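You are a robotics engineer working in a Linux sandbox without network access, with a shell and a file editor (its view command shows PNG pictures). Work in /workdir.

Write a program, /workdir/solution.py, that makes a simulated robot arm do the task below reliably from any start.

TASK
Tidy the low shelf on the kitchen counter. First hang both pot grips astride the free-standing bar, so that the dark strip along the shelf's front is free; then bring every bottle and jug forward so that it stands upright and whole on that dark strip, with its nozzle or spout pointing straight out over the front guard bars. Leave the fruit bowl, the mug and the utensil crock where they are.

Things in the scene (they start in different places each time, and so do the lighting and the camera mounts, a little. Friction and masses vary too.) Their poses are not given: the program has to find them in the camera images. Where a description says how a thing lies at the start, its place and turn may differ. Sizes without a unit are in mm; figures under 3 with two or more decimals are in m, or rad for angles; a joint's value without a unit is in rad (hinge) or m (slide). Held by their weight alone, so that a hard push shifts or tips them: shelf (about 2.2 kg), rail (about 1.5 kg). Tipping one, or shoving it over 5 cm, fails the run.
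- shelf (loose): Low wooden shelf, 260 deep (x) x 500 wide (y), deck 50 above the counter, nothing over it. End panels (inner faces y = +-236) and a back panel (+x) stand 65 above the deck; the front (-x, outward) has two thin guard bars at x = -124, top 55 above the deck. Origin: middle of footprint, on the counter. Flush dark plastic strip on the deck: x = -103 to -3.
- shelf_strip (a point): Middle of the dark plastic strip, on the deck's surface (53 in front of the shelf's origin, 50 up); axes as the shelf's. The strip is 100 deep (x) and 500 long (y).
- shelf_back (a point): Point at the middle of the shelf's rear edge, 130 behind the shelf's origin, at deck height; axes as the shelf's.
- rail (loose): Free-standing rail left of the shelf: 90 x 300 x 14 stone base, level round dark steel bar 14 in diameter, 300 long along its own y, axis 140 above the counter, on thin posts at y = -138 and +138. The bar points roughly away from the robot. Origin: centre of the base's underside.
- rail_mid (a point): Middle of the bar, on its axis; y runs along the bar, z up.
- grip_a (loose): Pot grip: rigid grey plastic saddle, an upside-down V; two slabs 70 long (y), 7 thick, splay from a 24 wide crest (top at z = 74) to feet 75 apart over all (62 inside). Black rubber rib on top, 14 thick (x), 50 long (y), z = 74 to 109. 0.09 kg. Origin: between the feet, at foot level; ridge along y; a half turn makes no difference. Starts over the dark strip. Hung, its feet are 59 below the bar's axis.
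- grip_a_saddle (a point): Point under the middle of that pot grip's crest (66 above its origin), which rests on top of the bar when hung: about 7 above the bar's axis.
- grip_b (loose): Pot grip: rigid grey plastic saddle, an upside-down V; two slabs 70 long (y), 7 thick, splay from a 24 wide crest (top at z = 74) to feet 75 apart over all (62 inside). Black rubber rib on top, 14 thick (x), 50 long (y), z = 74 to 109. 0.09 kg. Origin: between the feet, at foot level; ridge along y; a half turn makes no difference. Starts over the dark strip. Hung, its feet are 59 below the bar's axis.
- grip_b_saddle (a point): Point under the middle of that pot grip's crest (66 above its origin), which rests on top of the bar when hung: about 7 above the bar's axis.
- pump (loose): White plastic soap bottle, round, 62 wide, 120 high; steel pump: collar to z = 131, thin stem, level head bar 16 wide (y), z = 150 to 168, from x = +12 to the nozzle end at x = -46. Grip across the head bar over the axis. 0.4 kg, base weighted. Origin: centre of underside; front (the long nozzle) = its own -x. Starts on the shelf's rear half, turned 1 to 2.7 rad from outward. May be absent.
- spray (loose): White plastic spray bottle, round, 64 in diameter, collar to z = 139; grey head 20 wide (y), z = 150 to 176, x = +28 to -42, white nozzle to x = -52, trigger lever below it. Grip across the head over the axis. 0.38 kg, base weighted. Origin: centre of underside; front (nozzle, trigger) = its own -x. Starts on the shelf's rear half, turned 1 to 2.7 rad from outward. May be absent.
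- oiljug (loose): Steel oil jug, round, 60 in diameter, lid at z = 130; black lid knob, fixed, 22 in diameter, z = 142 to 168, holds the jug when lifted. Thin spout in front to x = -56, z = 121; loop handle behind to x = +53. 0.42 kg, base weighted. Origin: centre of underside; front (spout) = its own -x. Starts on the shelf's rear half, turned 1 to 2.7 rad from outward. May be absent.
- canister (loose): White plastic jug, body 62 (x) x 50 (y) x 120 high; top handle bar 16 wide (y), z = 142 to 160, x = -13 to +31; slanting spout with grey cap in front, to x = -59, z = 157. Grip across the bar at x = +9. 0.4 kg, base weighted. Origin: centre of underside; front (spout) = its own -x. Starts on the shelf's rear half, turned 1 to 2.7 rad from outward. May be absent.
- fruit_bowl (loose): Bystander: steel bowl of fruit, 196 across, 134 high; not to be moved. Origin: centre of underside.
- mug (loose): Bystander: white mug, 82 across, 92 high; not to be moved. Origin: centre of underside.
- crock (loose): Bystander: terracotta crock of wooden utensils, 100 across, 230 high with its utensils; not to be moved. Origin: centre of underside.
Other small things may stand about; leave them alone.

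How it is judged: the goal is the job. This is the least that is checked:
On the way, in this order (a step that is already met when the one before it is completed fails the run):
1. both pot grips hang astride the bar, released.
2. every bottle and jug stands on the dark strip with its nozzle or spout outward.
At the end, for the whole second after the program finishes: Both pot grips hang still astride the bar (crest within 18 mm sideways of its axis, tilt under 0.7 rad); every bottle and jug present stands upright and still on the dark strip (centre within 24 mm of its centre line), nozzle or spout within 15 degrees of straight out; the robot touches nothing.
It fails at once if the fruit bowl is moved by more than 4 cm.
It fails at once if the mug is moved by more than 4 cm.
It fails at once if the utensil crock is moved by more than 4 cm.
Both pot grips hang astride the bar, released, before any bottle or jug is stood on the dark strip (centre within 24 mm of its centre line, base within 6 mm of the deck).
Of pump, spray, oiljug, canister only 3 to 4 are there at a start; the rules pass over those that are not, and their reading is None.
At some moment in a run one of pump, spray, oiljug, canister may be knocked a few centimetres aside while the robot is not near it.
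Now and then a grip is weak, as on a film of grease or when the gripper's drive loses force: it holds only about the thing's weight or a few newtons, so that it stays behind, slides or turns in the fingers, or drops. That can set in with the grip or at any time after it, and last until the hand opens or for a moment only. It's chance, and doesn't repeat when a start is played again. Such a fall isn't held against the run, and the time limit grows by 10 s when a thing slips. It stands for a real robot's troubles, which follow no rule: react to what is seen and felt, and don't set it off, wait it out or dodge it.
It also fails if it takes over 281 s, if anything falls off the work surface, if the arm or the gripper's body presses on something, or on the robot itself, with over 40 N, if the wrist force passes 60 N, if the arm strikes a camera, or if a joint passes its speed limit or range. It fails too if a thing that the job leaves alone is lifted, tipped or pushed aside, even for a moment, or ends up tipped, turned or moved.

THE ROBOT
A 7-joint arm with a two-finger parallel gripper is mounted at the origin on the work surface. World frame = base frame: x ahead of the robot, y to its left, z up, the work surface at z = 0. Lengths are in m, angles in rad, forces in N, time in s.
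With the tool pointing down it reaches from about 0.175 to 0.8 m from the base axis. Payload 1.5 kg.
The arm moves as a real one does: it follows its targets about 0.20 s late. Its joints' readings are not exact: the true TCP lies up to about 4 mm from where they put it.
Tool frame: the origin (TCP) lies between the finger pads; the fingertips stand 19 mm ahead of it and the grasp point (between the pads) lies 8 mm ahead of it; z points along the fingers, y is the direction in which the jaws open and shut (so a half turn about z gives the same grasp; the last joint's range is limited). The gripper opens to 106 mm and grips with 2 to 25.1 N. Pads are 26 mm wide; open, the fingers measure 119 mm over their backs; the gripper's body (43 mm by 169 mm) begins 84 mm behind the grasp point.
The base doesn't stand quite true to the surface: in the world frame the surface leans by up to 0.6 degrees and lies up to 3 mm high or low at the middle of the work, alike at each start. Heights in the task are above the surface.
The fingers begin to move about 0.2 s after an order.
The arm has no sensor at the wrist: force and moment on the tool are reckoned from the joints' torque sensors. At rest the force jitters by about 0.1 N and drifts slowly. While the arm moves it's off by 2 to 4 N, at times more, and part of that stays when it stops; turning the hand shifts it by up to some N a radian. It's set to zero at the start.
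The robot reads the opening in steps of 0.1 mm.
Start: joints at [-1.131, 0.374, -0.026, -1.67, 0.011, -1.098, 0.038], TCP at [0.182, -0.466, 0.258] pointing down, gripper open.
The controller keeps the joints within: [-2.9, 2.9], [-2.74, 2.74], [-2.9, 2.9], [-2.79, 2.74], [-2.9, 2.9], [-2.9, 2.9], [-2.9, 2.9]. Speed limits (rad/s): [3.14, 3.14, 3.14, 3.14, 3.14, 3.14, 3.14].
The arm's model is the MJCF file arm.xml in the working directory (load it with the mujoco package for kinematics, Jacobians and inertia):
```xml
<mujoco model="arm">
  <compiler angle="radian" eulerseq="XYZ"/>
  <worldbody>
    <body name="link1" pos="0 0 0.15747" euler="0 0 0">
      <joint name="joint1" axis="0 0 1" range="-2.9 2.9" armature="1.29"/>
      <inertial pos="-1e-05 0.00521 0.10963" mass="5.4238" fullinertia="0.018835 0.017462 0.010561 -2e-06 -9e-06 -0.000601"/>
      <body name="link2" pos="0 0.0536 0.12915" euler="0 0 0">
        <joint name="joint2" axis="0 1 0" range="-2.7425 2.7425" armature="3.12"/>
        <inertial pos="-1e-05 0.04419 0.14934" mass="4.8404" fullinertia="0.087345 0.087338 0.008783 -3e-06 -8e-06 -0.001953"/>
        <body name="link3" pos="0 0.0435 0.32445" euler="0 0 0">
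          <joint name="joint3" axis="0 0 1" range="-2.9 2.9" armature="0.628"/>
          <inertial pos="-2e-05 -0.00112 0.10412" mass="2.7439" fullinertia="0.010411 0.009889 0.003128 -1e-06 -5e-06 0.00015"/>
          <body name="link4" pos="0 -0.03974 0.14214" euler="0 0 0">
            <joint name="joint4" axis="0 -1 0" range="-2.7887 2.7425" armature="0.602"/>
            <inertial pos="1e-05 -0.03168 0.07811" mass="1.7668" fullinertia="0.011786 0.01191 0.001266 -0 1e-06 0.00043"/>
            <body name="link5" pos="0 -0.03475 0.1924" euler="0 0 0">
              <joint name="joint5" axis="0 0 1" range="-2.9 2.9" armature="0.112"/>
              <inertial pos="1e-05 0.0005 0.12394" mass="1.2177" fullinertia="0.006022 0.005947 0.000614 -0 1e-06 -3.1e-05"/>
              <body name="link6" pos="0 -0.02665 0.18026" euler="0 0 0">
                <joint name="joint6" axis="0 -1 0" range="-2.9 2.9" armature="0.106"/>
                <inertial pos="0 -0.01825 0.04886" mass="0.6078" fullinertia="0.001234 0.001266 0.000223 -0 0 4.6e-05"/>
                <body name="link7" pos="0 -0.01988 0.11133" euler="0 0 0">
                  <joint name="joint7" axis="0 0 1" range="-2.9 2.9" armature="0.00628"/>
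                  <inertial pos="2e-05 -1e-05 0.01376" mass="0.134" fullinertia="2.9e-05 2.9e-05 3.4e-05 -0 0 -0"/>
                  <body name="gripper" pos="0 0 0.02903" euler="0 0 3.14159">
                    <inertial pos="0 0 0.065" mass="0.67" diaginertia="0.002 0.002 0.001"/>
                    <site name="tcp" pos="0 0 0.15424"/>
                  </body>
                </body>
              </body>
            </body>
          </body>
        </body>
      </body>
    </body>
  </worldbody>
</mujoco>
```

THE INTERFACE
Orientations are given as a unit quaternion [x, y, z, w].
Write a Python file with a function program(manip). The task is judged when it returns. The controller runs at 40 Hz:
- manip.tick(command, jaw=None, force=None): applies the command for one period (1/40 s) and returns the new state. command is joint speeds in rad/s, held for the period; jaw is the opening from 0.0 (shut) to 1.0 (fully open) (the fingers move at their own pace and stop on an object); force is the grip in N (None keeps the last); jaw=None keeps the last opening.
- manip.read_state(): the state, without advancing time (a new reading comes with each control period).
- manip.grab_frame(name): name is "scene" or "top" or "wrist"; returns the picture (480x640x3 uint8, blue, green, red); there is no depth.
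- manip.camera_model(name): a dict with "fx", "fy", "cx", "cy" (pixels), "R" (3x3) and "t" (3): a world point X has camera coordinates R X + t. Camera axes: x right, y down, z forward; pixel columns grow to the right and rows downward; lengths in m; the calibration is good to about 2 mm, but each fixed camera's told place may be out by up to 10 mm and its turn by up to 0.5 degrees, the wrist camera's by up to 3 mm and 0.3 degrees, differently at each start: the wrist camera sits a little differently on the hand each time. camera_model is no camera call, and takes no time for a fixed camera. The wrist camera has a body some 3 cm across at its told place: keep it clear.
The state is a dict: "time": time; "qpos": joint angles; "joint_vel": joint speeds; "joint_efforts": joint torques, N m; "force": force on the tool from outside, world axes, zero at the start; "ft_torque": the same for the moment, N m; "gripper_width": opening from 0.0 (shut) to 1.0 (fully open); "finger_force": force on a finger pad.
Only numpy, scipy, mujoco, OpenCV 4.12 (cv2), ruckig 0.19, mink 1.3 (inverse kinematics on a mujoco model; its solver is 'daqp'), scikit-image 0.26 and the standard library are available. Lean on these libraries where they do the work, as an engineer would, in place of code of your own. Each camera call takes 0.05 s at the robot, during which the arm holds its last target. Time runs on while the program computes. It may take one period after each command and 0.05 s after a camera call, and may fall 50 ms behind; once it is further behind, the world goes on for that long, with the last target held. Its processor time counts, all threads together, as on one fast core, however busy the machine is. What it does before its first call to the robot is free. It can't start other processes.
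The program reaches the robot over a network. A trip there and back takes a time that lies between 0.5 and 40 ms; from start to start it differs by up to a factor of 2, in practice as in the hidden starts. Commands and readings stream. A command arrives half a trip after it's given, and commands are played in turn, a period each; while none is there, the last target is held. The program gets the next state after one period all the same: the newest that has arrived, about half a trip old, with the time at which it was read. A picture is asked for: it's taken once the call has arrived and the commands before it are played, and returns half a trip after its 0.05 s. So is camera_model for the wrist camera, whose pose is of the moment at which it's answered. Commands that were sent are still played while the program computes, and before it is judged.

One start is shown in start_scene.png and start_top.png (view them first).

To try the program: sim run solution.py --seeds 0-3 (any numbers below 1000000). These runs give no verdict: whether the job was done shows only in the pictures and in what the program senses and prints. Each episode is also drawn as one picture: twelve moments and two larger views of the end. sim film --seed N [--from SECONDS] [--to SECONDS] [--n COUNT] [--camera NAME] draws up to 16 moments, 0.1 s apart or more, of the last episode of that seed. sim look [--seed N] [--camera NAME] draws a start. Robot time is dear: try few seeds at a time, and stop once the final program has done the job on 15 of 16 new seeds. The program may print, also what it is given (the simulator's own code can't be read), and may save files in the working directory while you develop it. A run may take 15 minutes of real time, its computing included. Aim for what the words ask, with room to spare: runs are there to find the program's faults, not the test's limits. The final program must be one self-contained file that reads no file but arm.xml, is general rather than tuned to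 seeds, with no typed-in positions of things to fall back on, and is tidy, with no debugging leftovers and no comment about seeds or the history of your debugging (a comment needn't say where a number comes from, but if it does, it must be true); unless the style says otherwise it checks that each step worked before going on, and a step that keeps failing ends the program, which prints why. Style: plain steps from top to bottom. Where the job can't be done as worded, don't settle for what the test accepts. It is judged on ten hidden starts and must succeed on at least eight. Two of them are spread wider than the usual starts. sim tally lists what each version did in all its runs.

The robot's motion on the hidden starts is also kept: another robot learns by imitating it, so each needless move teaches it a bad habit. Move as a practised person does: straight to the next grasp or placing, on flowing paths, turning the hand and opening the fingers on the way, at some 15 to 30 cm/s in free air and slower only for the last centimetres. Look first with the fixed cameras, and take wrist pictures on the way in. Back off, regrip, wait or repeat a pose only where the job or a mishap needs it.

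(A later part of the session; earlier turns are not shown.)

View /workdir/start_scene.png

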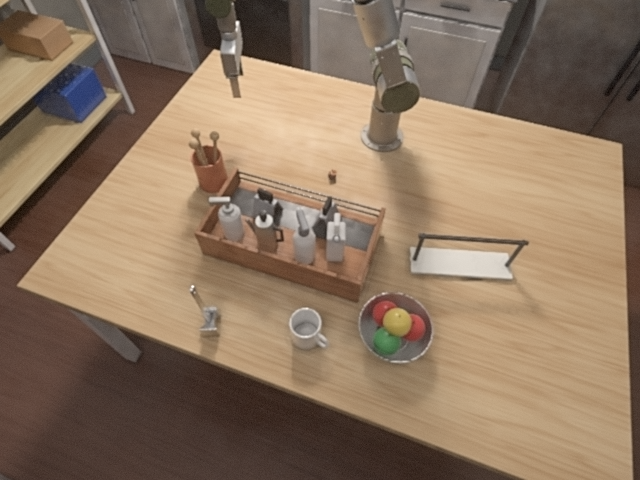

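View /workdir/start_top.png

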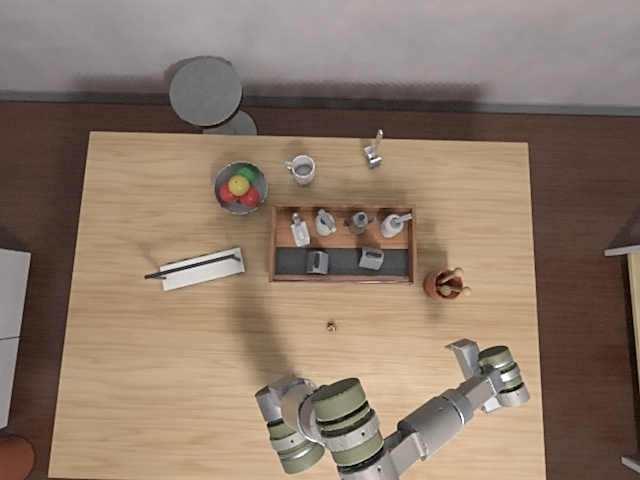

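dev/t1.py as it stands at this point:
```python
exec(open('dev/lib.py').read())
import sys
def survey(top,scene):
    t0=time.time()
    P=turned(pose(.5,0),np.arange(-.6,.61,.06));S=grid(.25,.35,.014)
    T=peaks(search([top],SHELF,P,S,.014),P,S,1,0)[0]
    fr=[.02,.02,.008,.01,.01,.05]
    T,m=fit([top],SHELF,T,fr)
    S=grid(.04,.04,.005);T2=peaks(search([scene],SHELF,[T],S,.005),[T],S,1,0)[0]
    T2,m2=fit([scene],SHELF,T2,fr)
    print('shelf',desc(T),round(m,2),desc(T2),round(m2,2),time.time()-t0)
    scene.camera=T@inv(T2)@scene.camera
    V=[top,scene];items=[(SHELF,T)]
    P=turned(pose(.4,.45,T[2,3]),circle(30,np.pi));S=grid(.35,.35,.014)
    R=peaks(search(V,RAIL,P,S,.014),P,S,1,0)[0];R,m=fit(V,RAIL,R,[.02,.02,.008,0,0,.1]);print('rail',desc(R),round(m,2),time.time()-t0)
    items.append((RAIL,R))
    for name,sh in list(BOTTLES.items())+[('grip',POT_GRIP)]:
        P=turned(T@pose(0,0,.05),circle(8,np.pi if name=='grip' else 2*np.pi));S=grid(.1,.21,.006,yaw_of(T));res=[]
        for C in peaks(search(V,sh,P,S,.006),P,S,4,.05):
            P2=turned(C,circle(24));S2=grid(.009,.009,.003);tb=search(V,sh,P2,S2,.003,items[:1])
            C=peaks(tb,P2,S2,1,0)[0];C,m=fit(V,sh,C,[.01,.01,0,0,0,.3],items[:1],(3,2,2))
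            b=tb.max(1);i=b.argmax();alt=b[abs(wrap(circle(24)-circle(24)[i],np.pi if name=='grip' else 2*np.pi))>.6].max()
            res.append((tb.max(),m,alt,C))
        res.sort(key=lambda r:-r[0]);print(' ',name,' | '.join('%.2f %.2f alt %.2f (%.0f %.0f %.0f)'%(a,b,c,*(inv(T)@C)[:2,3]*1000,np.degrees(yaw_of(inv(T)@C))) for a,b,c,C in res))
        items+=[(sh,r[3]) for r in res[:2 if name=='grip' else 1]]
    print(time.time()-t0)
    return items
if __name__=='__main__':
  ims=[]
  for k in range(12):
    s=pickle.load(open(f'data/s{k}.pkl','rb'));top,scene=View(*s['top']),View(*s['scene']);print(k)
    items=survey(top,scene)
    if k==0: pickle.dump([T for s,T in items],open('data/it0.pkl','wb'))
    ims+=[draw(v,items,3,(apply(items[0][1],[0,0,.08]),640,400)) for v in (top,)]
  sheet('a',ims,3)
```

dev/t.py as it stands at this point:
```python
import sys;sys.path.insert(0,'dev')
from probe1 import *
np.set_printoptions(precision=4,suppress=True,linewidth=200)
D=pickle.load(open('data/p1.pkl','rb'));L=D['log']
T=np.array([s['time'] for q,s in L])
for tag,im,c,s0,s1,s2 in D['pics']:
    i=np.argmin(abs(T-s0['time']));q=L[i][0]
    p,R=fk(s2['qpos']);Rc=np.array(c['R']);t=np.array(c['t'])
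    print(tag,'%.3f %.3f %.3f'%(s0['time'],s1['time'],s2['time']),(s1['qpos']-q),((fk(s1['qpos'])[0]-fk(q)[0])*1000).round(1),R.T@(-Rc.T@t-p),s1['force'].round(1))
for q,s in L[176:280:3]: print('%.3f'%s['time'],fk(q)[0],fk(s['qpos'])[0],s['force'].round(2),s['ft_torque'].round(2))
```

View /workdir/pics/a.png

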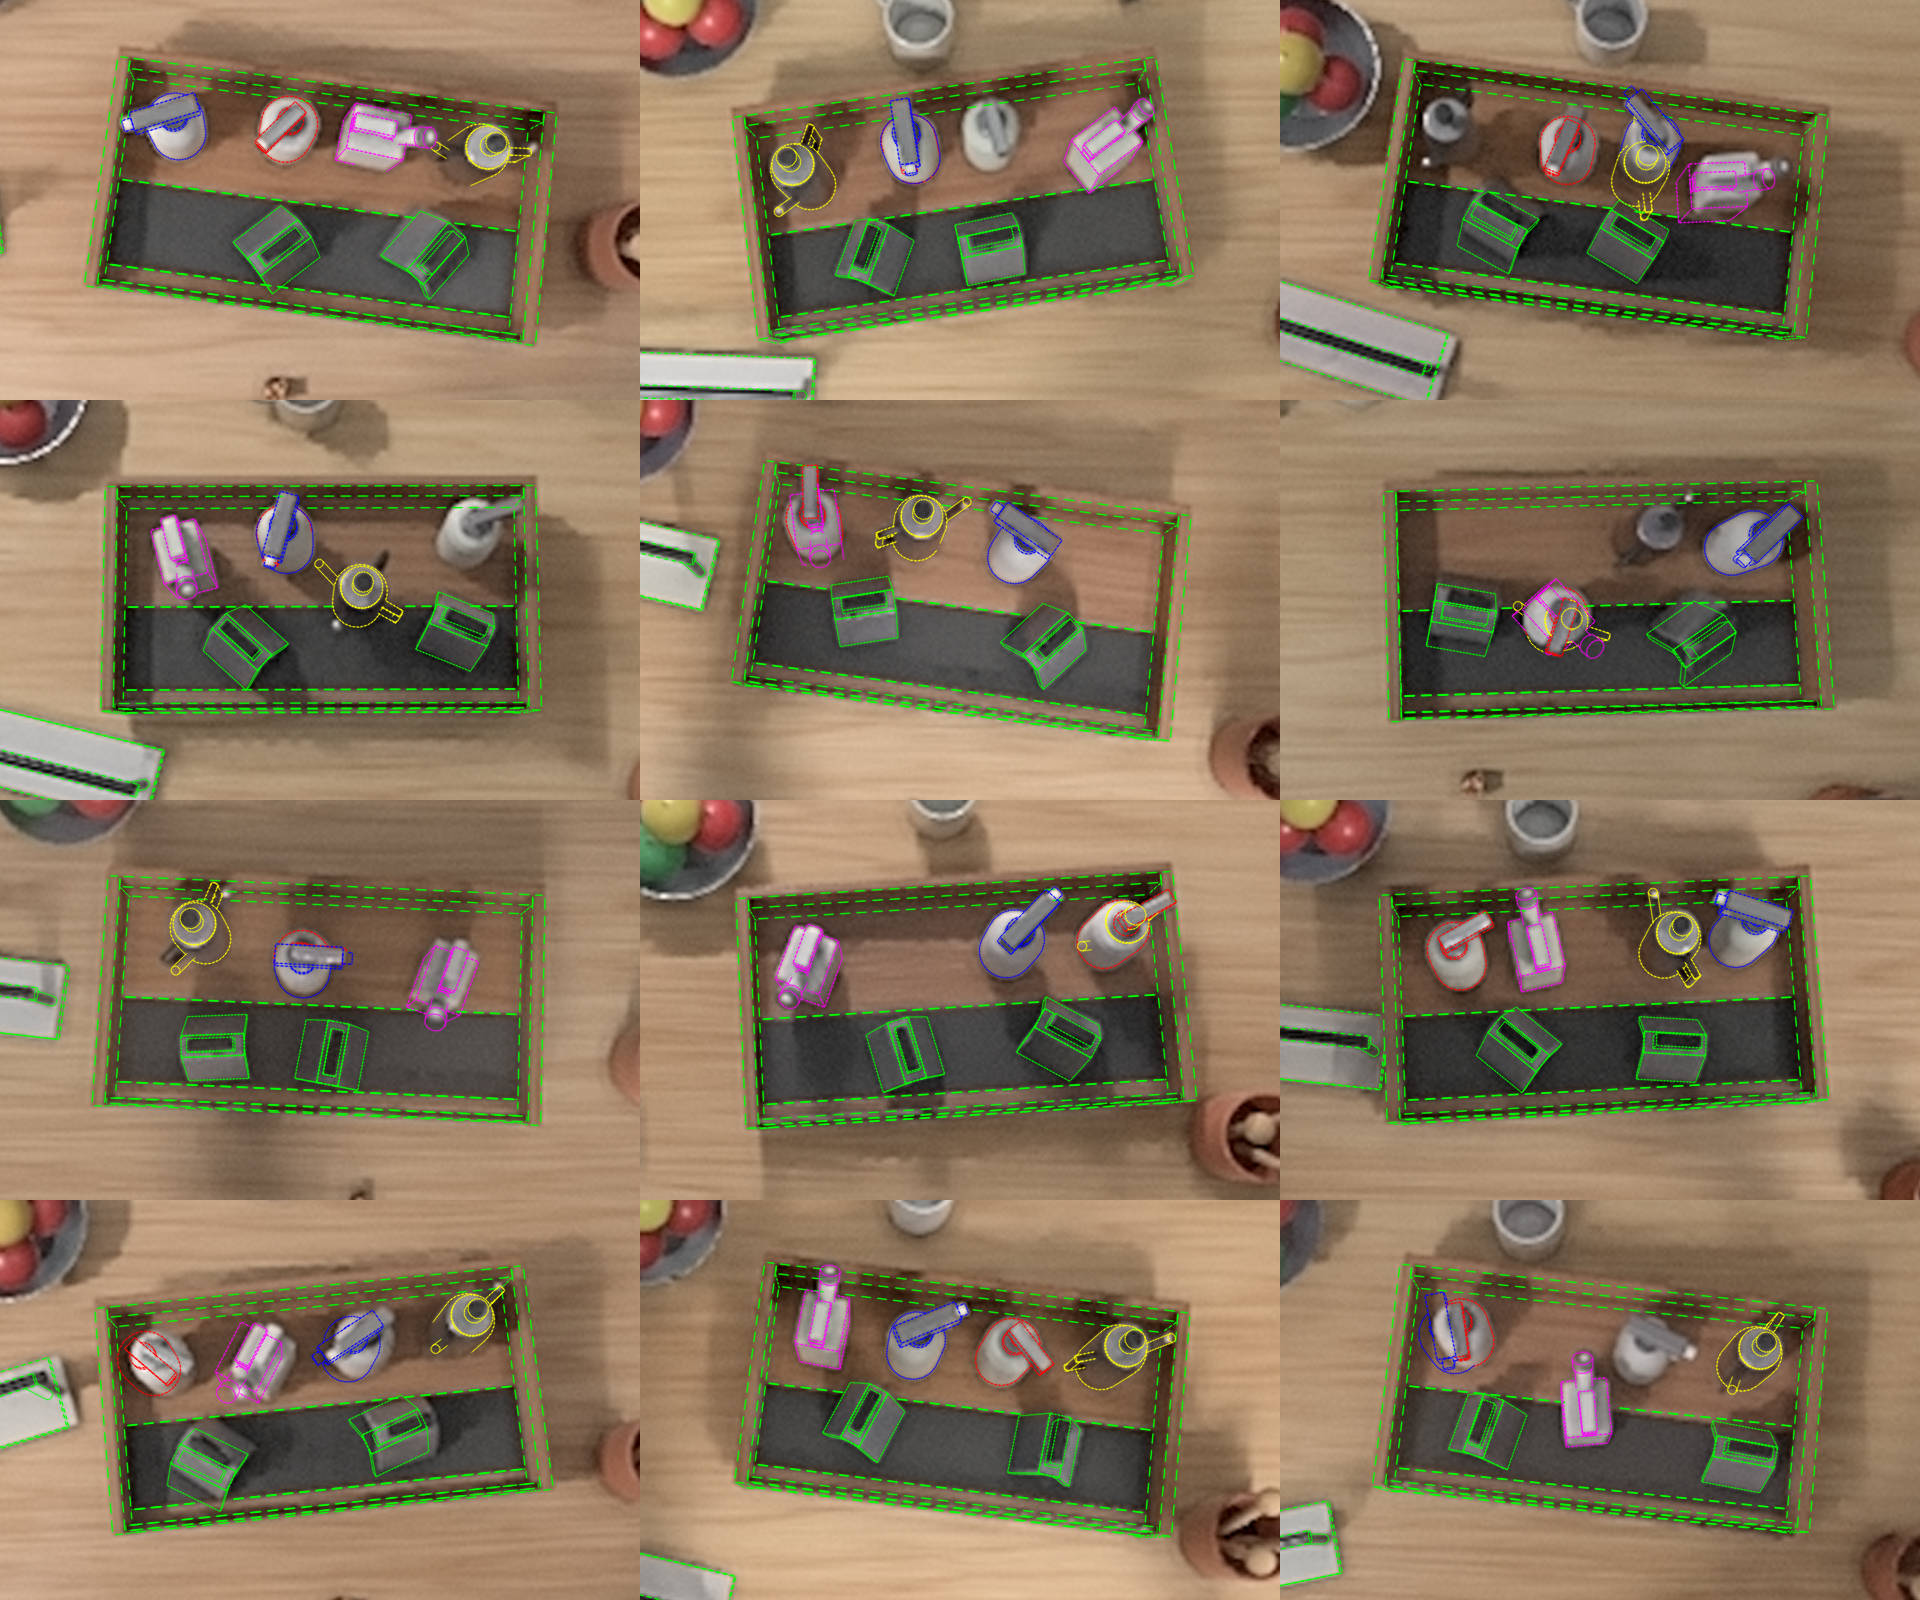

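```bash
cd /workdir; cat > dev/t2.py <<'E'
exec(open('dev/lib.py').read())
D=pickle.load(open('data/p1.pkl','rb'))
V=[View(p[1],p[2]) for p in D['pics'] if p[0]=='rest']
for v in V:
    cv2.fillConvexPoly(v.masked,np.array([[90,295],[104,300],[112,370],[20,479],[0,479],[0,360]]),1)
    cv2.fillConvexPoly(v.masked,np.array([[396,298],[420,295],[530,479],[428,479],[394,365]]),1)
sh=[SHELF,RAIL,*BOTTLES.values(),POT_GRIP,POT_GRIP]
Ts=pickle.load(open('data/it0.pkl','rb'))
S=grid(.03,.03,.003);T=peaks(search(V[1:6],SHELF,Ts[:1],S,.003),Ts[:1],S,1,0)[0]
T,m=fit(V,SHELF,T,[.02]*6,(),(10,8,6,4,3,3));print(desc(T),m)
Ts=[T@inv(Ts[0])@X for X in Ts]
for it in range(3):
  for i in range(8):
    oth=[(sh[j],Ts[j]) for j in range(8) if j!=i]
    if it==0:
        P=turned(Ts[i],np.arange(-.3,.31,.05));S=grid(.009,.009,.003);Ts[i]=peaks(search(V[1:12:2],sh[i],P,S,.003),P,S,1,0)[0]
    Ts[i],m=fit(V,sh[i],Ts[i],[.01,.01,.01,.02,.02,.1],oth,(8,6,4,3) if it==0 else (4,3));print(i,desc(Ts[i]),desc(inv(Ts[0])@Ts[i]),m)
  ALL=Shape([(apply(Ts[i],c)*1000,ANY) for i in range(8) for c in sh[i].corners],.008)
  for v in V:
    C=pose(*v.camera[:3,3])
    X,m=fit([v],ALL,np.eye(4),[.003,.003,.003,.004,.004,.004],(),(4,3,2));new=inv(X)@v.camera
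    if it==0:print('  cam',desc(inv(v.camera)@new),m)
    v.camera=new
pickle.dump((Ts,[(v.camera,v.masked) for v in V]),open('data/ba.pkl','wb'))
items=list(zip(sh,Ts))
sheet('a',[draw(V[i],items,1.5) for i in (14,11,20,16,6,18)],2)
E
python dev/t2.py
```

View /workdir/pics/a.png

```text
[468.5 -157.8 1.8 yaw -7.8 tilt 0.52 -0.11] 0.38673214551449403
0 [468.5 -157.8 1.8 yaw -7.8 tilt 0.54 -0.12] [-0.0 0.0 0.0 yaw 0.0 tilt -0.00 -0.00] 0.4579043422821535
1 [441.3 373.5 0.7 yaw 5.6 tilt 0.44 0.42] [-99.0 522.7 -2.5 yaw 13.4 tilt -0.17 0.52] 0.4366151944441046
2 [545.6 -120.2 50.8 yaw -46.6 tilt 0.75 0.23] [70.8 47.7 49.6 yaw -38.9 tilt 0.16 0.37] 0.3185680222306533
3 [550.2 4.4 52.1 yaw -75.3 tilt 0.85 0.05] [58.4 171.8 50.8 yaw -67.5 tilt 0.29 0.21] 0.323157871891704
4 [518.8 -330.4 51.5 yaw -90.5 tilt 0.17 0.30] [72.7 -164.1 50.5 yaw -82.8 tilt -0.42 0.36] 0.25886129659249096
5 [535.9 -213.9 49.7 yaw 76.8 tilt 0.21 0.00] [73.9 -46.4 48.6 yaw 84.6 tilt -0.34 0.08] 0.2438629780863842
6 [417.1 -107.6 52.3 yaw 37.2 tilt 0.16 0.15] [-58.2 42.8 49.9 yaw 45.0 tilt -0.41 0.21] 0.35043789841355794
7 [414.0 -275.1 53.4 yaw 51.7 tilt 1.12 0.32] [-38.7 -123.5 51.3 yaw 59.5 tilt 0.52 0.51] 0.3365876283618374
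  cam [-2.8 -1.7 2.3 yaw 0.1 tilt 0.31 0.23] 0.39335016275883855
  cam [-1.8 0.3 -1.5 yaw -0.0 tilt 0.35 -0.10] 0.5633830239118073
  cam [1.6 -1.9 -2.8 yaw -0.2 tilt -0.11 0.08] 0.564187729952095
  cam [0.2 0.5 -2.2 yaw -0.2 tilt 0.01 -0.15] 0.5898203337775235
  cam [-0.3 0.5 -1.5 yaw -0.1 tilt 0.05 -0.20] 0.507500741949442
  cam [0.4 1.0 -0.6 yaw -0.1 tilt -0.06 -0.18] 0.4911647633880427
  cam [-0.4 0.5 -0.2 yaw 0.0 tilt 0.10 -0.05] 0.4537774983063522
  cam [-1.5 0.2 -1.0 yaw -0.1 tilt -0.03 -0.03] 0.5132165538680048
  cam [-1.3 -0.1 -0.8 yaw -0.2 tilt -0.03 -0.10] 0.5165167197161785
  cam [-0.0 0.6 -0.9 yaw -0.2 tilt -0.15 -0.13] 0.54121560803665
  cam [-1.6 1.2 -2.9 yaw -0.1 tilt 0.12 -0.22] 0.580023666744075
  cam [-2.1 0.4 0.5 yaw -0.0 tilt 0.24 -0.04] 0.49098443963500193
  cam [-0.8 0.2 0.8 yaw -0.2 tilt 0.13 -0.04] 0.38701414163736714
  cam [-1.8 0.5 0.6 yaw -0.1 tilt 0.24 -0.12] 0.3900216816639196
  cam [-1.4 1.1 -0.2 yaw -0.1 tilt 0.24 -0.20] 0.37540536558607746
  cam [-1.7 0.2 -1.1 yaw -0.0 tilt 0.35 -0.22] 0.5424742238067185
  cam [-1.8 -0.1 -1.7 yaw 0.1 tilt 0.35 -0.15] 0.492841407438028
  cam [-0.6 -2.0 -2.5 yaw -0.1 tilt 0.10 0.13] 0.6345867590954409
  cam [0.8 0.3 -4.1 yaw -0.0 tilt -0.17 0.09] 0.4524650863169764
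  cam [-3.4 1.1 -2.0 yaw 0.1 tilt 0.25 -0.19] 0.5073692365258905
  cam [-1.3 2.7 -0.9 yaw 0.1 tilt 0.03 -0.50] 0.41782584239016085
0 [468.6 -157.8 1.8 yaw -7.8 tilt 0.50 -0.08] [0.0 0.0 0.0 yaw 0.0 tilt 0.00 -0.00] 0.6127312079419607
1 [441.4 373.4 0.7 yaw 5.7 tilt 0.35 0.52] [-98.7 522.6 -2.0 yaw 13.5 tilt -0.23 0.57] 0.4478328808133561
2 [545.7 -120.2 50.5 yaw -46.8 tilt 0.75 0.18] [70.8 47.7 49.3 yaw -39.0 tilt 0.21 0.28] 0.4407791413742071
3 [550.5 4.6 52.0 yaw -75.4 tilt 0.61 -0.03] [58.8 172.0 50.7 yaw -67.6 tilt 0.10 0.06] 0.4799610282278024
4 [517.6 -330.4 51.7 yaw -90.5 tilt 0.74 0.32] [71.4 -164.4 50.5 yaw -82.7 tilt 0.18 0.43] 0.2920791791526265
5 [536.7 -214.6 49.6 yaw 77.4 tilt -0.06 0.31] [74.7 -47.1 48.4 yaw 85.2 tilt -0.61 0.31] 0.29620806135511074
6 [416.8 -107.9 52.5 yaw 37.4 tilt 0.24 0.17] [-58.5 42.4 50.1 yaw 45.2 tilt -0.30 0.21] 0.42112200298148905
7 [414.0 -275.0 53.1 yaw 52.0 tilt 1.00 0.10] [-38.7 -123.5 51.0 yaw 59.8 tilt 0.47 0.24] 0.4146524441985763
0 [468.6 -157.7 1.9 yaw -7.8 tilt 0.49 -0.06] [0.0 0.0 0.0 yaw 0.0 tilt -0.00 0.00] 0.6250162917711152
1 [441.3 373.4 0.9 yaw 5.8 tilt 0.51 0.46] [-98.8 522.5 -1.7 yaw 13.6 tilt -0.05 0.52] 0.4501423704700053
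2 [545.7 -120.2 50.4 yaw -46.9 tilt 0.80 0.12] [70.8 47.6 49.1 yaw -39.2 tilt 0.28 0.23] 0.465059091253323
3 [550.6 4.7 52.0 yaw -75.5 tilt 0.53 -0.08] [58.9 172.0 50.7 yaw -67.7 tilt 0.04 -0.01] 0.4892527400677239
4 [517.5 -330.3 51.8 yaw -90.2 tilt 0.77 0.31] [71.3 -164.4 50.6 yaw -82.4 tilt 0.23 0.41] 0.29453295487496983
5 [536.6 -215.2 49.7 yaw 77.8 tilt 0.02 0.59] [74.7 -47.7 48.5 yaw 85.5 tilt -0.55 0.58] 0.30336685571730004
6 [416.6 -108.1 52.8 yaw 37.5 tilt 0.24 0.14] [-58.7 42.1 50.4 yaw 45.3 tilt -0.27 0.17] 0.43364175892379264
7 [414.1 -275.2 53.2 yaw 52.3 tilt 0.94 0.08] [-38.6 -123.8 51.0 yaw 60.0 tilt 0.43 0.20] 0.42347028701646955
```

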